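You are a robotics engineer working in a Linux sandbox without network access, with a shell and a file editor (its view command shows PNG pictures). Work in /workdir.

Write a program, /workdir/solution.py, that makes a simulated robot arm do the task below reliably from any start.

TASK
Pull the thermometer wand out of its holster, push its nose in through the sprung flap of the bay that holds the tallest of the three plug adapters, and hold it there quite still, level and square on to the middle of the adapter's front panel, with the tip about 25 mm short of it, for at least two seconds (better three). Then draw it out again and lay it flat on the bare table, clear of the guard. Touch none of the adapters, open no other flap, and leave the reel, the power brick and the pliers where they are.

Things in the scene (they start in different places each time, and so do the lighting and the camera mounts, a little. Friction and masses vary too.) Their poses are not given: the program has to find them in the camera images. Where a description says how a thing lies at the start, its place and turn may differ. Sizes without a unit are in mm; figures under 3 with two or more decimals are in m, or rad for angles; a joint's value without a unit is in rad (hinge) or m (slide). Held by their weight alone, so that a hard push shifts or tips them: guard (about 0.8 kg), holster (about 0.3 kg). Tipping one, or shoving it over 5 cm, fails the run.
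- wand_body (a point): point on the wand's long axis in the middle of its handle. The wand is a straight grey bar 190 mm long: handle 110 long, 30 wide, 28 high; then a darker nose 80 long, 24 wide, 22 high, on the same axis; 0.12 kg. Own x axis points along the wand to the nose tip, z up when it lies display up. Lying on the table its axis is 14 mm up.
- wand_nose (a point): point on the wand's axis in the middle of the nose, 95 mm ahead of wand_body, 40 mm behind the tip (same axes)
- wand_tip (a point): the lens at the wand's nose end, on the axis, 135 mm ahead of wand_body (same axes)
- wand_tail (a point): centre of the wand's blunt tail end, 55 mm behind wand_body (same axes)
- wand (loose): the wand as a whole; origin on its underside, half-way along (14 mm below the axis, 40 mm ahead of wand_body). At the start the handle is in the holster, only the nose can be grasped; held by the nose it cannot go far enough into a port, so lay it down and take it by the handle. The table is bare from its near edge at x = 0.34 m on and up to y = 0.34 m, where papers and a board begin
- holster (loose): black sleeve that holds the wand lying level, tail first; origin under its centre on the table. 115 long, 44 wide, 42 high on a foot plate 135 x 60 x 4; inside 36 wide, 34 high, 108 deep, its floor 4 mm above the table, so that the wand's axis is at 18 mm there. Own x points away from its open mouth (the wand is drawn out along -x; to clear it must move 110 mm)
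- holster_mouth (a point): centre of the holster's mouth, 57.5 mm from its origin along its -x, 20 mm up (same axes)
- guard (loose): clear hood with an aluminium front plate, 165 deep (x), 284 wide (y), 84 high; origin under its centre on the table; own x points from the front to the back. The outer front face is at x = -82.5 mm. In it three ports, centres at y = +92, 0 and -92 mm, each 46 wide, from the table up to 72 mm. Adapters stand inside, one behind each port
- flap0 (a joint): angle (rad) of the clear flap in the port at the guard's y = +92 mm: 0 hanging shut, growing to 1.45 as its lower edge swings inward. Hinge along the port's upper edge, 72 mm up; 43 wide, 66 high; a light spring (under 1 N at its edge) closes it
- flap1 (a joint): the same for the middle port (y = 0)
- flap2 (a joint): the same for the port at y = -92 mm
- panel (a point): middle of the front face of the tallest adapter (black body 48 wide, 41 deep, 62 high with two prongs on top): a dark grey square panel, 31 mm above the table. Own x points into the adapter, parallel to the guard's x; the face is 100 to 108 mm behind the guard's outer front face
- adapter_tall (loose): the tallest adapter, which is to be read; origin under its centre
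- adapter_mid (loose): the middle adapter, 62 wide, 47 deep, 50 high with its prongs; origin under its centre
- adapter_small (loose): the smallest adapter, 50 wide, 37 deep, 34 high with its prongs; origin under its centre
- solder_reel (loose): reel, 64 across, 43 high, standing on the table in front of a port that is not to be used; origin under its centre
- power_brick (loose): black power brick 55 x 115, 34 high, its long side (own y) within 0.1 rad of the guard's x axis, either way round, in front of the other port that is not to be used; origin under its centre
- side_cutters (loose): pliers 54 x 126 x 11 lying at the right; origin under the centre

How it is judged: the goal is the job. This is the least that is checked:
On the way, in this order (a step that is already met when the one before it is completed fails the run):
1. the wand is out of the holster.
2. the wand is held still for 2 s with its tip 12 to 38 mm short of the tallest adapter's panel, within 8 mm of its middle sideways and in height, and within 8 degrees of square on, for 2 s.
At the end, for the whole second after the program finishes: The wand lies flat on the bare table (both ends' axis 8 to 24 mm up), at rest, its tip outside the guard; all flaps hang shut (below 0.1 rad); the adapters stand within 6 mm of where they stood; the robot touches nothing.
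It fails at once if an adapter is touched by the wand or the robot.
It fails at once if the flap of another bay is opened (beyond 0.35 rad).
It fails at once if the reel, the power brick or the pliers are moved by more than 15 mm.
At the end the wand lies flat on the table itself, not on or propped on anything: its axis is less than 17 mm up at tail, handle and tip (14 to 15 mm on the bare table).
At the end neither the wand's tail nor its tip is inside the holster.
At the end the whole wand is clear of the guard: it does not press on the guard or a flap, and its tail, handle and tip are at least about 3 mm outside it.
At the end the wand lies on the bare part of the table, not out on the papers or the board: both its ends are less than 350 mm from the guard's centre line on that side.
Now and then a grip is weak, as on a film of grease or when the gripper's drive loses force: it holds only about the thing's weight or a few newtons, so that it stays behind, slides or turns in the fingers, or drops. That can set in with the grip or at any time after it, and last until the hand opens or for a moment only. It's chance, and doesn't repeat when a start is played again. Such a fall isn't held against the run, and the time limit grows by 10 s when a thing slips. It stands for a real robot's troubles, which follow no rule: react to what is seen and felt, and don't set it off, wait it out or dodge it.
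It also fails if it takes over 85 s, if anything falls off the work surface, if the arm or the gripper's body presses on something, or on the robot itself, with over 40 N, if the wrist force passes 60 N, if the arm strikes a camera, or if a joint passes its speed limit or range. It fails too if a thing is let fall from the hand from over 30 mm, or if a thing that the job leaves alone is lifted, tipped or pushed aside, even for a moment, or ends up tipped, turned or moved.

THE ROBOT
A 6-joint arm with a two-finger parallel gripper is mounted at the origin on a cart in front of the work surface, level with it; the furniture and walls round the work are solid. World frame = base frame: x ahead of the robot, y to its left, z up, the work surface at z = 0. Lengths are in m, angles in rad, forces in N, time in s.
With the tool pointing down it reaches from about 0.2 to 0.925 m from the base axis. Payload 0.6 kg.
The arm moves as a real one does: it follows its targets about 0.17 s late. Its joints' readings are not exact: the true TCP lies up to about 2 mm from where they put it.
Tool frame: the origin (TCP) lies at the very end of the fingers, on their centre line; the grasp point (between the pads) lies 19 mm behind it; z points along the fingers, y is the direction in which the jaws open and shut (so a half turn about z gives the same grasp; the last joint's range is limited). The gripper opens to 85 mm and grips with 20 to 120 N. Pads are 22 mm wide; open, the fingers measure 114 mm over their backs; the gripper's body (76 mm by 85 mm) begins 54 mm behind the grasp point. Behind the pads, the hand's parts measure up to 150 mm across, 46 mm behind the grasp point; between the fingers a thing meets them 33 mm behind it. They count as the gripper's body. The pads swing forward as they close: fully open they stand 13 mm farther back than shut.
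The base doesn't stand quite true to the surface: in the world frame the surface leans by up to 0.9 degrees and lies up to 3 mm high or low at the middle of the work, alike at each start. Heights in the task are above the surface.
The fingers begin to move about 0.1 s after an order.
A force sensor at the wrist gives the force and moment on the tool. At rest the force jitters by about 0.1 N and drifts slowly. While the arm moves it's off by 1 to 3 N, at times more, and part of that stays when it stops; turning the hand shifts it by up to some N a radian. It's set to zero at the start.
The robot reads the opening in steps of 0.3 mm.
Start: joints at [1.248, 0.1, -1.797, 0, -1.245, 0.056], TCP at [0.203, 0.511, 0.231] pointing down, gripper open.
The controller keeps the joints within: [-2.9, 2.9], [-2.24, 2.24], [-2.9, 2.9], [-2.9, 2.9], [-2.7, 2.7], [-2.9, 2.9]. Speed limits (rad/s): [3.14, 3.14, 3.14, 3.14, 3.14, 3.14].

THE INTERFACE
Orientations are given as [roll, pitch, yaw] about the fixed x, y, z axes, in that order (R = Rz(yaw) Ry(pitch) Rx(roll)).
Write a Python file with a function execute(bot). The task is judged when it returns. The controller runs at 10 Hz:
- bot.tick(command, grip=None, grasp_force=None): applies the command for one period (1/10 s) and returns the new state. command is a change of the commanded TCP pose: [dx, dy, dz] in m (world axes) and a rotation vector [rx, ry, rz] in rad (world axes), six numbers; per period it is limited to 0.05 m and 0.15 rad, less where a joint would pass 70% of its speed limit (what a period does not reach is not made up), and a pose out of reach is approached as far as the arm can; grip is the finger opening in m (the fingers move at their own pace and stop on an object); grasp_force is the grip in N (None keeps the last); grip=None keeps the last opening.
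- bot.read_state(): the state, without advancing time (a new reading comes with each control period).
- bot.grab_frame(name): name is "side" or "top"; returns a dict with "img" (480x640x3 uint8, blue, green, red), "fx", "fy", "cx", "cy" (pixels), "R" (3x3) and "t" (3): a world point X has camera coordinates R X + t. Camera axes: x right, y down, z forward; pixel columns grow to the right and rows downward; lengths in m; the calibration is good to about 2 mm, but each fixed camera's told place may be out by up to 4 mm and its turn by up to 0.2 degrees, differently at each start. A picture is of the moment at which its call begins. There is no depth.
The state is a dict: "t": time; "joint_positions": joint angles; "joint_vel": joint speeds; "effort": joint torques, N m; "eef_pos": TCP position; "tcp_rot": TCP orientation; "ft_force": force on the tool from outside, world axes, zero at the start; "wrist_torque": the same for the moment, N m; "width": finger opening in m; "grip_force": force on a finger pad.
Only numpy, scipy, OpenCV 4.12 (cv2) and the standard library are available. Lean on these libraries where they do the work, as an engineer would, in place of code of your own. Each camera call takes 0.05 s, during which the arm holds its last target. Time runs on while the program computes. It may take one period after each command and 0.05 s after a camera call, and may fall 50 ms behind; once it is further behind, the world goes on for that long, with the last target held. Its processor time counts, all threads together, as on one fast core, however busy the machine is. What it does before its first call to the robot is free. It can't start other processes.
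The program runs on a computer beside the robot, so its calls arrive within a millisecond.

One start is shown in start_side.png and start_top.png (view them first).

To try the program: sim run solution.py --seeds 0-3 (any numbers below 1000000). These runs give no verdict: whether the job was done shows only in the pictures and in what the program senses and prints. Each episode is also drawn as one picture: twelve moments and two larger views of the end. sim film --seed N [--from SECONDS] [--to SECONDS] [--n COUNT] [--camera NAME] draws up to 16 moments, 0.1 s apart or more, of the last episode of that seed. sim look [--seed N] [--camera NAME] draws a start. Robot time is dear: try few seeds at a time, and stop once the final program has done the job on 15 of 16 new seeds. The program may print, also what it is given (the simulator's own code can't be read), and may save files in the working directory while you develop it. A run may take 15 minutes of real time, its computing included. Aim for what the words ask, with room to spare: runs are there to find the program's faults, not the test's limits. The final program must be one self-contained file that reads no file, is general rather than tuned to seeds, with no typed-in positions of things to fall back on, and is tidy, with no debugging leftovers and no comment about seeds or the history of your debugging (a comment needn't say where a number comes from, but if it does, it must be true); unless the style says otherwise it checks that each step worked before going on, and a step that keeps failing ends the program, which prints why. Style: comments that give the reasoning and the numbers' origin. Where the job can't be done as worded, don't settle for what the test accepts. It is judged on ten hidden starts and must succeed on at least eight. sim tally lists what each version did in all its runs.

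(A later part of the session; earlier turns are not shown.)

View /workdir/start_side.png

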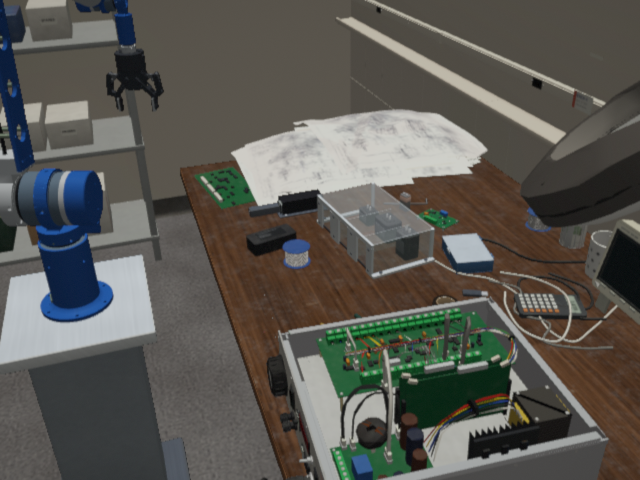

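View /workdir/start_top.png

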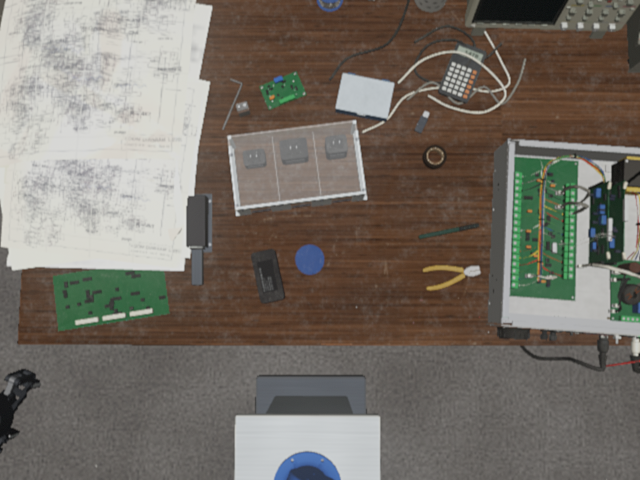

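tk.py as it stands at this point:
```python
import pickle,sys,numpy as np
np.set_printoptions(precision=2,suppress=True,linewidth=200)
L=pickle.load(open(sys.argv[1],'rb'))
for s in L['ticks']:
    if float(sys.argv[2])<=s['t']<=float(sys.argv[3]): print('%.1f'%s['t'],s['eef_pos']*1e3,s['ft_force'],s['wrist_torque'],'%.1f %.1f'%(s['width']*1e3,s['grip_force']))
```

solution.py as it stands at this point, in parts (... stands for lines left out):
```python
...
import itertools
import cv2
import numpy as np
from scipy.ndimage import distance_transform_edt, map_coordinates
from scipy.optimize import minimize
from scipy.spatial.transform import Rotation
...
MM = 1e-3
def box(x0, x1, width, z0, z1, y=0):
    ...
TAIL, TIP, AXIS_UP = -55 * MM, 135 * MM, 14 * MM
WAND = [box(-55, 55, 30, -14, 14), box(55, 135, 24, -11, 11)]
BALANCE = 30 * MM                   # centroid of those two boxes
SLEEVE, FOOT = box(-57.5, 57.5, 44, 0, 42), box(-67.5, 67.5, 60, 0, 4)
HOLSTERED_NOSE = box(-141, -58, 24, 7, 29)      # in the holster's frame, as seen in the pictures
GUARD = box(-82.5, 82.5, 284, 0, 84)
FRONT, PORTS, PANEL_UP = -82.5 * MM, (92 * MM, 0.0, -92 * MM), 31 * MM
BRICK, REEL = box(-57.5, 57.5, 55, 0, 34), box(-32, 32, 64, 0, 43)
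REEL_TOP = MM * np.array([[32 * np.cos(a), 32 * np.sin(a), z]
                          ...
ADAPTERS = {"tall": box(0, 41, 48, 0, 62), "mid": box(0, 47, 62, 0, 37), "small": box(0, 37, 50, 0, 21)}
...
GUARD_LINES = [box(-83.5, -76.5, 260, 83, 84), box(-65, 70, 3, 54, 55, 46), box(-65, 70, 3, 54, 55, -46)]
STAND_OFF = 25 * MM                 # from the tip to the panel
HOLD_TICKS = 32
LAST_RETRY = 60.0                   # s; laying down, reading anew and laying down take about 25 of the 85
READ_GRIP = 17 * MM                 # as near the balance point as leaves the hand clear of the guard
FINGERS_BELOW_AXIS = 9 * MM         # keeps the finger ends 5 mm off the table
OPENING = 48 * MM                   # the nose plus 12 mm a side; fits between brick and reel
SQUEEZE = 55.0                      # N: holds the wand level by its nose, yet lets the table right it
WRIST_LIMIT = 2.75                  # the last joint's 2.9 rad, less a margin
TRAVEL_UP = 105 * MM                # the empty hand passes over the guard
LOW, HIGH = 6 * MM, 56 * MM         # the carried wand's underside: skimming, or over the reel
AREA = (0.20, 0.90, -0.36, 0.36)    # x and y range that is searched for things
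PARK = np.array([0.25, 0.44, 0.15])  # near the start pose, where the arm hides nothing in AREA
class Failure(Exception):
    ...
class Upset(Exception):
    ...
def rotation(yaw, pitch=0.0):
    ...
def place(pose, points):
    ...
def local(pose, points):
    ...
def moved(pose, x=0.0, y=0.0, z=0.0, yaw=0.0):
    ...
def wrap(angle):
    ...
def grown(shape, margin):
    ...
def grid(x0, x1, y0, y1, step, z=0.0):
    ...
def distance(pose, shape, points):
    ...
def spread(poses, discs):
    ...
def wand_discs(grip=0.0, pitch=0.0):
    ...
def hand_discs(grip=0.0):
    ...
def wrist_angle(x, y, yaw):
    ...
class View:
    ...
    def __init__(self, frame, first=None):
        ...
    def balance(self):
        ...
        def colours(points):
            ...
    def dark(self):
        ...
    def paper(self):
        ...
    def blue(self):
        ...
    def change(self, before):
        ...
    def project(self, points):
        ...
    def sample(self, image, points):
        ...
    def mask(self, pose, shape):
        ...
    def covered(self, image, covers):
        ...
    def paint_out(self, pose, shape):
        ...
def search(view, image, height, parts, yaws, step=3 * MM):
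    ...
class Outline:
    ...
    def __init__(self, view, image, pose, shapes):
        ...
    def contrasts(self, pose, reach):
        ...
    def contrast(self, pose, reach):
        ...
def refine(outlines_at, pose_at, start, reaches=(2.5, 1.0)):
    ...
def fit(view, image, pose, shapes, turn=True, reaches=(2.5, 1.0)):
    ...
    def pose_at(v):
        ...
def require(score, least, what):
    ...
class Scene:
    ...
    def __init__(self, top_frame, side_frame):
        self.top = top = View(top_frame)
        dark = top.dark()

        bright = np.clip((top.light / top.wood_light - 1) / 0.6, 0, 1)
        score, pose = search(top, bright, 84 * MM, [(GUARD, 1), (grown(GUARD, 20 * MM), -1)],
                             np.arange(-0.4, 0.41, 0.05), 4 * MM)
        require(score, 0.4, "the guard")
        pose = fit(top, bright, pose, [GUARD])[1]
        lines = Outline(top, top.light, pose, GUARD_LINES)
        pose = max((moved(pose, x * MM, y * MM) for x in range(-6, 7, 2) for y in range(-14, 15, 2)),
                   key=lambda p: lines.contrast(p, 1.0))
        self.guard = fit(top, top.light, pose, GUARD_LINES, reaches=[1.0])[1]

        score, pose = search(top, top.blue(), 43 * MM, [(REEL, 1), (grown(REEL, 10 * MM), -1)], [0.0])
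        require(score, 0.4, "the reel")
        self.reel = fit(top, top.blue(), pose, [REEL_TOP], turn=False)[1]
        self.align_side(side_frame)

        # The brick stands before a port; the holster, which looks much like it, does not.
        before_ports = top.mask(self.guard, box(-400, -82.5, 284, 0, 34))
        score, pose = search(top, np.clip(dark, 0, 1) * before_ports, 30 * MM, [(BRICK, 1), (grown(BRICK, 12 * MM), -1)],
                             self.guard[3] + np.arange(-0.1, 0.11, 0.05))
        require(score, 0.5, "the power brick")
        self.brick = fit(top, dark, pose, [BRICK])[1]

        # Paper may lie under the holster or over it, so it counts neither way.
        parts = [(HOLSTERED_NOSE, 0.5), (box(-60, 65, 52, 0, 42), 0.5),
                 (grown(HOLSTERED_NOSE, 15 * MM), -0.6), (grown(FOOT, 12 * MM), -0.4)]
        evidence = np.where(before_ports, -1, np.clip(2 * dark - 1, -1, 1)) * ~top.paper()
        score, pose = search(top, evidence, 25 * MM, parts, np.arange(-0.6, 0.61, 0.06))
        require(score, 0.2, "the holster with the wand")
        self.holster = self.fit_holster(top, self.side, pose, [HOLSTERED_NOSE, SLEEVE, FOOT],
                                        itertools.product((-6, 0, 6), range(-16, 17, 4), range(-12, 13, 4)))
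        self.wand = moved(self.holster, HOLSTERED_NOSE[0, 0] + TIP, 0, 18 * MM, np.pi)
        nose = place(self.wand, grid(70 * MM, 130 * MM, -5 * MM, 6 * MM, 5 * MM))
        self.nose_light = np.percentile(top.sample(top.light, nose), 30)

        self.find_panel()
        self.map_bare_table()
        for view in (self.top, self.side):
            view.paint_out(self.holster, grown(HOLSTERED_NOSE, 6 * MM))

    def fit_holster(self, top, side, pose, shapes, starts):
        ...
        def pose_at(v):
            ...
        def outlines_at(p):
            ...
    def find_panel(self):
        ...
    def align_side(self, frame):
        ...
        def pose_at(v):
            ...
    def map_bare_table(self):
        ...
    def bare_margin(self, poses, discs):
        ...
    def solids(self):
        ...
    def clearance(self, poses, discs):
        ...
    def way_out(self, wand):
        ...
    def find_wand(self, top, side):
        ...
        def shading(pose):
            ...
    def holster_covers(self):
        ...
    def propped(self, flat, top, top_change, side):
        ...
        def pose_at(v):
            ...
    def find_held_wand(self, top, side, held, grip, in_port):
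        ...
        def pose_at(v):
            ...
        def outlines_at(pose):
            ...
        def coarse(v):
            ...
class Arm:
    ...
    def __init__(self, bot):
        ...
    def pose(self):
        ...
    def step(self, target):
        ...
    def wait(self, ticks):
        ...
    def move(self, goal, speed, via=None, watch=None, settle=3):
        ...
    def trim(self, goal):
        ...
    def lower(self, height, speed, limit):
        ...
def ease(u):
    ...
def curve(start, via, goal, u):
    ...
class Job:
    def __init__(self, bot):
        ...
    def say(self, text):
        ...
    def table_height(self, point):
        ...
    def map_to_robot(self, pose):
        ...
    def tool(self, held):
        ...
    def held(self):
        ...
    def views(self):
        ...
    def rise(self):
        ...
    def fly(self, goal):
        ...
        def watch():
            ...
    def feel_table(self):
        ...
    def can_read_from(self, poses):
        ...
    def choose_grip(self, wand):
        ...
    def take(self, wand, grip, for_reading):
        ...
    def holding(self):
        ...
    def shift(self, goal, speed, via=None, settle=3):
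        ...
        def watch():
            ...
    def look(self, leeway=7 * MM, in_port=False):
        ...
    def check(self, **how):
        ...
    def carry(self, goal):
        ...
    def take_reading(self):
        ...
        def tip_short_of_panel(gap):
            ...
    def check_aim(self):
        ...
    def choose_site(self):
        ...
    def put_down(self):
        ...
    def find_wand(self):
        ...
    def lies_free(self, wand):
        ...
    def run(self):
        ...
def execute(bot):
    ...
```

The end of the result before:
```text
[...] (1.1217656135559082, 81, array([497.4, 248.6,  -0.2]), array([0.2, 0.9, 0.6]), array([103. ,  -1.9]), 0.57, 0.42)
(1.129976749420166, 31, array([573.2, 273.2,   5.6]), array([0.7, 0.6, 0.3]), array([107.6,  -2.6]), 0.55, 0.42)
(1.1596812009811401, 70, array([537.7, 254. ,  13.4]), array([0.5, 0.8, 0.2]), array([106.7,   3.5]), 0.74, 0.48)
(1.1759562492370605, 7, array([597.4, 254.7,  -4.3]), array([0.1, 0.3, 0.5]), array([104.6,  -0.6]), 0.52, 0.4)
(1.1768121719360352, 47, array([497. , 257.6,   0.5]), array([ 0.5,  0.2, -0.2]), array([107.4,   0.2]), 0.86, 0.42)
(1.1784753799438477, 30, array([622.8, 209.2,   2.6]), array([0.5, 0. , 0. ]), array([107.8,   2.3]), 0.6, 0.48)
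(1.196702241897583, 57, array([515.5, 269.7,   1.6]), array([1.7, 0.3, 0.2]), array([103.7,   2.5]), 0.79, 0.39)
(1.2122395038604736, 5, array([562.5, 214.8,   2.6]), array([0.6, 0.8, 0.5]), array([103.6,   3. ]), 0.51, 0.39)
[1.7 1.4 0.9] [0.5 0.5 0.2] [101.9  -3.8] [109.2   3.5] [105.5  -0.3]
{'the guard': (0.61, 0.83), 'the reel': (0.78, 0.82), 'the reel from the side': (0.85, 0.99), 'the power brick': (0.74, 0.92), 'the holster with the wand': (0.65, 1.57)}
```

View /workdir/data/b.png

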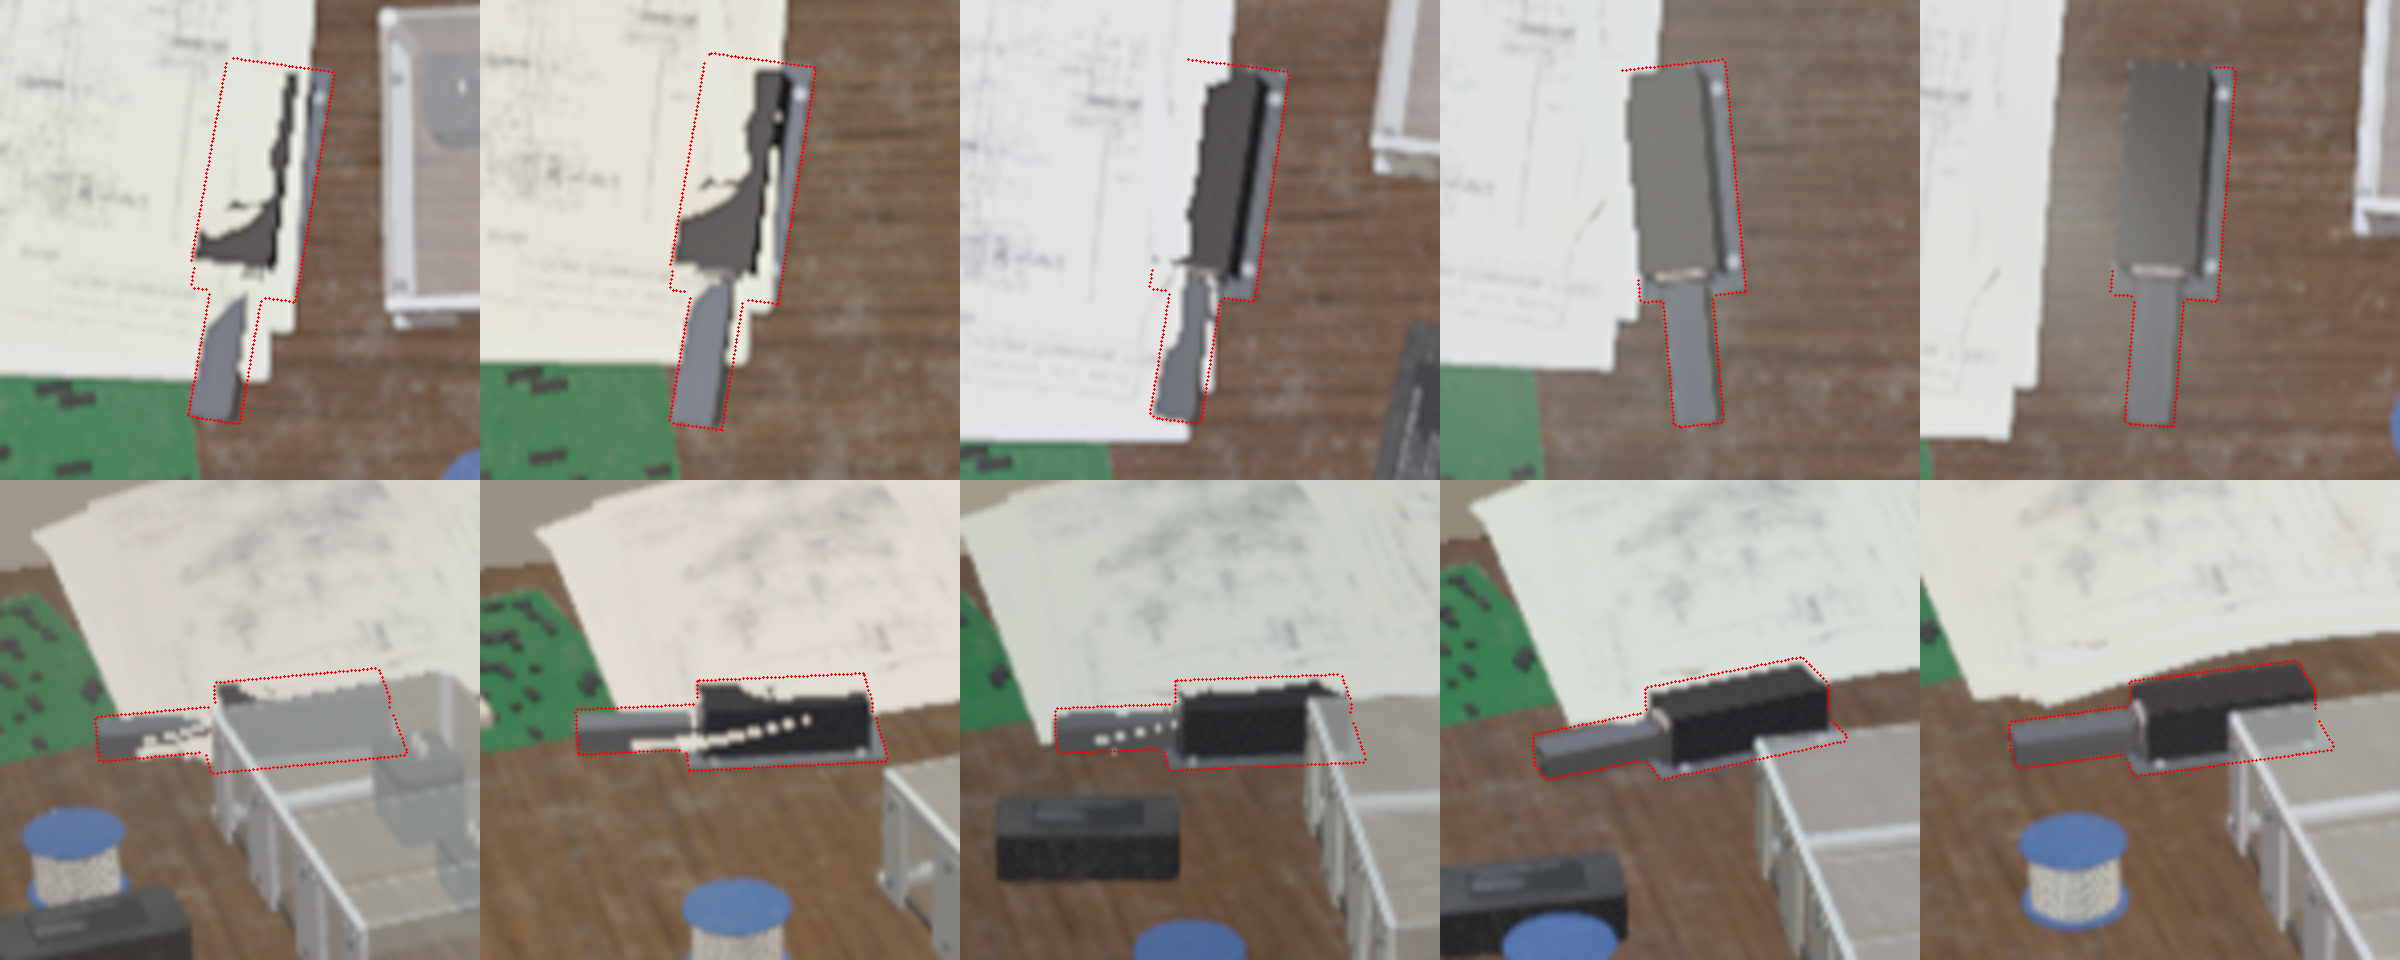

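```bash
cd /workdir; sed -i 's/require(score, 0.2, "the holster/require(score, 0.35, "the holster/' solution.py; OMP_NUM_THREADS=1 python3 mock.py > m.txt; grep -c "| t" m.txt; grep -A3 FAIL m.txt; awk '/\| t/{print $7,$10,$13,$15,$17,$21}' m.txt | python3 -c "
import sys,numpy as np; a=np.loadtxt(sys.stdin); print(a.min(0),a.max(0),(a[:,3]>30).sum())"; cat solution.py hooks.py > dev.py; rm data/run_*; sim run dev.py --seeds 113,120,126,148 | grep -v printed
```

```text
90
68 FAIL no free place to lay the wand adapters from the left: small, tall, mid; panel 103.4 mm in, -2.9 mm aside
  8.1 s  table at -0.7 and -0.7 mm
  8.1 s  taking the wand 43 mm from its tip

--
89 FAIL no room for the fingers anywhere along the wand adapters from the left: tall, small, mid; panel 107.7 mm in, -2.2 mm aside
  7.7 s  table at -0.7 and -0.7 mm

90 | t 39 clr empty 10 (t22) held 3 (t13) wrist 1.79 nosez 11 com 336 rate 0.043 0.14 2 bare [10. 27.] edge 298 hol [511. 220.  -4.]
[  6.     3.     1.66  11.   317.     2.  ] [ 18.     3.     2.68  60.   460.     2.  ] 5
seed 113: ran (43.82 s, 1.12 s of it while the program computed)
  peaks (forces smoothed over 0.04 s; joint_speed as a share of its limit): {'wrist_N': 11.16, 'joint_speed': 0.54}
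    /workdir/data/run_109532977.pkl
    adapters from the left: mid, small, tall; panel 106.3 mm in, -2.6 mm aside
      9.8 s  table at +2.4 and +0.7 mm
      9.8 s  taking the wand 43 mm from its tip
          look 14.9 0.66 [ 1.8 -2.4  0.1 -0.6] tipup 0.6 tailup -1.6 est [ 0.  0. 92.] F 56
          found [464.9 134.1  14.  149.    0. ] clear 24 bare 24 holster [0.2 0.2 0.  0.1 0. ]
     20.2 s  taking the wand 118 mm from its tip
          look 24.5 0.45 [ 0.3 -2.8  2.9  2.2] tipup -1.7 tailup 5.7 est [-1.2  2.2 17. ] F 57
          look 29.8 0.61 [-0.1 -0.9  2.1  0.7] tipup 0.6 tailup 2.9 est [ 2.5  3.2 14.2] F 57
          look 32.5 0.51 [ 0.3 -0.1  2.8 -0.1] tipup 3.0 tailup 2.6 est [ 2.4  2.5 14.2] F 57
     32.5 s  tip 24.4 mm short of the panel, +0.5 mm aside
          look 35.8 0.51 [ 0.4 -0.4  1.7  1.2] tipup -0.8 tailup 3.1 est [ 2.4  2.5 14.2] F 57
     35.8 s  tip 24.3 mm short of the panel, -0.4 mm aside
          look 37.6 0.62 [-0.2 -0.4  2.3  0.7] tipup 0.8 tailup 3.1 est [ 2.4  2.5 14.2] F 57
          look 37.6 0.62 [-0.1 -0.   2.2  0.7] tipup 0.8 tailup 3.0 est [ 2.4  2.1 14.2] F 57
          found [ 428.5 -146.4   14.     1.7    0. ] clear 23 bare 28 holster [ 0.2 -0.   0.  -0.   0. ]
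     42.2 s  done: the adapter is read and the wand lies on the bare table
seed 120: ran (45.68 s, 0.97 s of it while the program computed)
  peaks (forces smoothed over 0.04 s; joint_speed as a share of its limit): {'wrist_N': 15.91, 'joint_speed': 0.47}
    /workdir/data/run_918202657.pkl
    adapters from the left: small, tall, mid; panel 108.2 mm in, +0.6 mm aside
      9.3 s  table at +1.5 and +0.3 mm
      9.3 s  taking the wand 43 mm from its tip
          look 14.4 0.51 [ 3.1  0.4 -4.9  1.1] tipup -5.7 tailup -1.9 est [ 0.  0. 92.] F 57
          look 15.5 0.64 [-2.8 -0.4 -4.2  0.9] tipup -4.9 tailup -1.9 est [-1.3 -0.6 90.6] F 57
          found [430.8  30.5  14.  217.7   0. ] clear 16 bare 15 holster [ 0.5 -0.4  0.   0.7  0. ]
     22.0 s  taking the wand 118 mm from its tip
          look 27.6 0.72 [-0.3  1.4  0.  -0.2] tipup 0.4 tailup -0.2 est [-0.1 -0.1 17. ] F 56
          look 32.1 0.70 [-7.6 -3.3  0.7  0.5] tipup -0.3 tailup 1.3 est [ 2.2 -0.  15.4] F 56
          look 35.0 0.67 [-0.6 -0.8  2.1 -0.3] tipup 2.7 tailup 1.8 est [-1.2 -3.2 19.4] F 56
     35.0 s  tip 25.5 mm short of the panel, -0.8 mm aside
          look 38.3 0.68 [-0.8 -0.8  2.3 -0.5] tipup 3.4 tailup 1.6 est [-1.2 -3.2 19.4] F 56
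     38.3 s  tip 25.5 mm short of the panel, -0.8 mm aside
          look 40.1 0.69 [-0.7 -0.2  0.7  0.5] tipup -0.3 tailup 1.3 est [-1.2 -3.2 19.4] F 56
          look 40.1 0.69 [-0.   0.1  0.7  0.6] tipup -0.6 tailup 1.5 est [-1.5 -3.4 19.7] F 56
          found [408.7  22.1  14.    1.8   0. ] clear 23 bare 26 holster [ 0.5 -0.4  0.   0.8  0. ]
     44.2 s  done: the adapter is read and the wand lies on the bare table
seed 126: ran (24.27 s, 0.57 s of it while the program computed)
  peaks (forces smoothed over 0.04 s; joint_speed as a share of its limit): {'wrist_N': 30.76, 'joint_speed': 0.37}
    /workdir/data/run_917826301.pkl
    adapters from the left: mid, tall, small; panel 105.6 mm in, -2.8 mm aside
      9.8 s  table at +2.0 and +0.2 mm
      9.8 s  taking the wand 43 mm from its tip
     15.0 s  the wand or the hand met something
          look 15.3 0.47 [ 1.6 -0.6 -1.2  0.5] tipup -1.6 tailup 0.1 est [ 0.  0. 92.] F 57
          found [478.5 295.   14.  170.7   0. ] clear -22 bare -12 holster [ 0.5 -1.   0.   1.7  0. ]
     18.9 s  taking the wand 118 mm from its tip
    giving up the hand met something on its way down
seed 148: ran (24.03 s, 0.73 s of it while the program computed)
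  peaks (forces smoothed over 0.04 s; joint_speed as a share of its limit): {'wrist_N': 29.43, 'joint_speed': 0.34}
    /workdir/data/run_917825749.pkl
    adapters from the left: mid, small, tall; panel 108.6 mm in, -0.8 mm aside
      9.6 s  table at +1.9 and +0.2 mm
      9.6 s  taking the wand 43 mm from its tip
     14.8 s  the wand or the hand met something
          look 15.1 0.60 [-1.   2.7 -0.6  0.4] tipup -0.9 tailup 0.3 est [ 0.  0. 92.] F 54
          found [478.4 294.5  14.  173.1   0. ] clear -9 bare -15 holster [ 2.4 -1.1  0.   2.7  0. ]
     18.7 s  taking the wand 118 mm from its tip
    giving up the hand met something on its way down
seed 113 drawn, picture: /workdir/pics/film_114_113.png
seed 120 drawn, picture: /workdir/pics/film_114_120.png
seed 126 drawn, picture: /workdir/pics/film_114_126.png
seed 148 drawn, picture: /workdir/pics/film_114_148.png
4 run
```

```bash
cd /workdir; python3 tk.py data/run_917826301.pkl 13.3 16.5; echo; python3 tk.py data/run_917826301.pkl 22 23; echo; python3 tk.py data/run_917825749.pkl 13.9 15.2;python3 tk.py data/run_917825749.pkl 21.6 22.6; sim film --seed 126 --from 13 --to 23 --n 9 --camera side
```

View /workdir/pics/film_114_126.png

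```text
13.3 [475.32 297.56   9.48] [-0.4  -0.36 -0.93] [ 0.01  0.06 -0.  ] 22.8 56.7
13.4 [475.55 297.69  10.36] [-0.54 -0.22 -1.  ] [0.01 0.07 0.  ] 22.8 56.6
13.5 [475.92 298.    11.06] [-0.46 -0.19 -1.07] [-0.01  0.07 -0.  ] 22.8 56.7
13.6 [475.39 298.72  11.87] [-0.45 -0.13 -0.75] [ 0.    0.04 -0.  ] 22.8 56.7
13.7 [471.45 299.49  12.01] [-0.09  0.01 -1.09] [ 0.    0.04 -0.  ] 22.8 56.7
13.8 [463.89 300.5   11.83] [ 0.82 -0.94 -1.07] [-0.13 -0.01  0.02] 22.8 56.6
13.9 [454.16 302.33  12.1 ] [ 0.38 -0.13  1.91] [ 0.01  0.03 -0.  ] 22.8 56.9
14.0 [442.13 304.32  12.18] [ 0.95 -0.33  2.33] [ 0.02  0.02 -0.01] 22.8 57.0
14.1 [428.86 306.48  12.23] [-0.84 -0.38  1.6 ] [ 0.02 -0.04 -0.01] 22.8 57.1
14.2 [414.86 308.73  12.22] [ 0.74 -0.75  4.56] [ 0.01 -0.11 -0.01] 22.8 57.3
14.3 [400.96 310.89  12.24] [ 1.94 -1.83  5.4 ] [-0.26 -0.32 -0.06] 22.8 57.4
14.4 [388.37 310.34  12.27] [  7.17 -13.59  10.6 ] [-2.41 -1.36 -0.58] 22.8 57.4
14.5 [378.06 309.37  12.24] [  9.37 -18.4   12.31] [-3.46 -1.96 -0.78] 22.8 57.6
14.6 [374.53 308.72  12.23] [  1.39 -14.71  14.74] [-2.79 -0.49 -0.59] 22.8 58.1
14.7 [376.09 308.53  12.29] [-4.39 -9.31 11.39] [-1.7   0.62 -0.35] 22.8 57.7
14.8 [382.07 308.88  12.34] [-0.99 -5.47  3.26] [-0.93  0.23 -0.19] 22.8 56.9
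14.9 [385.05 309.1   12.32] [-1.71 -4.67  2.62] [-0.87  0.24 -0.17] 22.8 56.8
15.0 [386.03 309.3   12.31] [-1.77 -5.47  2.47] [-0.97  0.25 -0.2 ] 22.8 56.8
15.1 [386.28 309.35  12.33] [-2.11 -5.34  2.77] [-0.97  0.27 -0.19] 22.8 56.8
15.2 [386.29 309.36  12.36] [-2.   -5.37  2.73] [-0.98  0.27 -0.2 ] 22.8 56.8
15.3 [386.27 309.33  12.33] [-2.04 -5.5   2.73] [-0.98  0.27 -0.19] 22.8 56.8
15.5 [386.31 309.35  12.29] [-3.42 -6.17  8.21] [-1.08  0.46 -0.2 ] 22.8 57.5
15.6 [386.75 309.66  12.19] [ -7.32 -10.41  25.54] [-1.79  1.18 -0.31] 22.8 59.6
15.7 [387.22 309.97  12.17] [ -7.78 -11.02  26.76] [-1.93  1.3  -0.36] 22.8 59.9
15.8 [387.3  309.97  12.27] [-3.09 -7.94  8.87] [-1.42  0.46 -0.34] 22.8 57.4
15.9 [387.3  309.87  12.29] [-1.41 -6.74  5.17] [-1.23  0.15 -0.29] 22.8 56.9
16.0 [387.95 311.05  12.31] [-0.53  0.04  0.17] [ 0.02 -0.    0.  ] 36.2 0.0
16.1 [387.95 311.04  12.45] [-0.61 -0.27  0.06] [-0.01  0.02  0.  ] 47.9 0.0
16.2 [387.93 311.03  12.76] [-0.58 -0.07 -0.44] [-0.  0. -0.] 47.9 0.0
16.3 [387.58 310.7   16.65] [-0.82  0.02 -1.2 ] [ 0.    0.   -0.01] 47.9 0.0
16.4 [387.53 310.64  28.52] [ 0.01  0.51 -1.03] [-0.    0.01  0.  ] 47.9 0.0

22.1 [462.14 297.57  30.42] [0.03 0.1  0.  ] [-0.01  0.   -0.  ] 47.9 0.0
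22.2 [461.94 297.35  16.98] [-0.08  0.09 -0.34] [ 0.    0.01 -0.  ] 47.9 0.0
22.3 [461.92 297.23   9.18] [-0.58  0.06 -0.42] [-0.    0.01  0.  ] 47.9 0.0
22.4 [462.14 297.37   7.53] [-5.21 -2.54 12.46] [-0.09  0.85  0.12] 47.9 6.1
22.5 [462.13 297.37   7.58] [-4.79 -2.49  9.03] [-0.17  0.8   0.12] 47.9 4.5
22.6 [462.06 297.29  10.09] [-0.07 -0.56 -0.64] [ 0.01  0.   -0.  ] 47.9 0.0
22.7 [461.02 296.48  21.91] [-1.01 -0.43 -1.1 ] [-0.    0.02  0.  ] 47.9 0.0
22.8 [461.83 297.05  42.33] [-1.36 -0.55 -0.14] [-0.  0. -0.] 47.9 0.0
22.9 [462.45 297.45  65.54] [-0.37 -0.55  0.96] [-0.01  0.01 -0.  ] 47.9 0.0
23.0 [462.96 297.84  86.42] [-0.22 -0.86  1.04] [-0.01  0.   -0.  ] 47.9 0.0

13.9 [425.19 307.51  12.04] [0.07 3.07 2.52] [-0.09 -0.12  0.06] 23.1 57.4
14.0 [411.21 309.56  12.07] [0.37 3.57 4.45] [-0.08 -0.2   0.04] 23.1 57.7
14.1 [398.11 310.45  12.08] [ 3.47 -4.28  8.  ] [-1.46 -0.86 -0.29] 23.1 55.8
14.2 [386.77 310.01  12.06] [ 5.18 -7.23 10.35] [-2.07 -1.25 -0.38] 23.1 53.0
14.3 [377.73 309.29  12.01] [ 2.58 -8.76 12.56] [-2.41 -0.8  -0.52] 22.8 53.6
14.4 [374.36 308.78  12.02] [ 0.23 -9.91 13.86] [-2.63 -0.39 -0.53] 22.8 53.8
14.5 [376.01 308.57  12.07] [-5.26 -4.72  9.36] [-1.59  0.52 -0.27] 22.8 53.3
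14.6 [381.18 308.83  12.11] [-2.19 -0.78  2.81] [-0.88  0.19 -0.11] 22.8 53.4
14.7 [383.73 309.1   12.11] [-2.52 -0.96  2.44] [-0.94  0.21 -0.11] 22.8 53.5
14.8 [384.86 309.29  12.14] [-2.74 -1.6   1.35] [-1.03  0.2  -0.13] 22.8 53.5
14.9 [385.34 309.42  12.12] [-2.87 -1.99  1.49] [-1.09  0.22 -0.14] 22.8 53.5
15.0 [385.49 309.44  12.14] [-2.8  -1.99  1.73] [-1.08  0.24 -0.15] 22.8 53.5
15.1 [385.47 309.41  12.12] [-2.85 -1.96  1.88] [-1.08  0.24 -0.14] 22.8 53.5
21.6 [461.78 300.24  65.26] [-0.98  3.17  0.17] [-0.1  -0.04  0.05] 47.9 0.0
21.7 [461.56 300.04  47.26] [-1.51  3.1  -0.17] [-0.09 -0.04  0.06] 47.9 0.0
21.8 [461.33 299.8   30.3 ] [-2.32  2.79 -0.34] [-0.09 -0.05  0.06] 47.9 0.0
21.9 [461.05 299.59  16.78] [-1.78  3.14 -0.26] [-0.09 -0.05  0.06] 47.9 0.0
22.0 [461.05 299.46   9.  ] [-1.28  2.8  -0.2 ] [-0.1  -0.05  0.06] 47.9 0.0
22.1 [461.2  299.58   7.57] [-6.91  0.82 14.09] [-0.18  0.94  0.2 ] 47.9 7.0
22.2 [461.21 299.58   7.64] [-6.87  0.74 10.16] [-0.31  0.93  0.2 ] 47.9 5.1
22.3 [461.26 299.57   9.97] [-1.55  3.72 -1.12] [-0.08 -0.07  0.06] 47.9 0.0
22.4 [460.13 298.68  21.67] [-1.17  3.01 -0.94] [-0.11 -0.03  0.05] 47.9 0.0
22.5 [460.9  299.24  42.11] [-1.74  4.06  0.05] [-0.1  -0.05  0.06] 47.9 0.0
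picture: /workdir/pics/part_0_126.png
```

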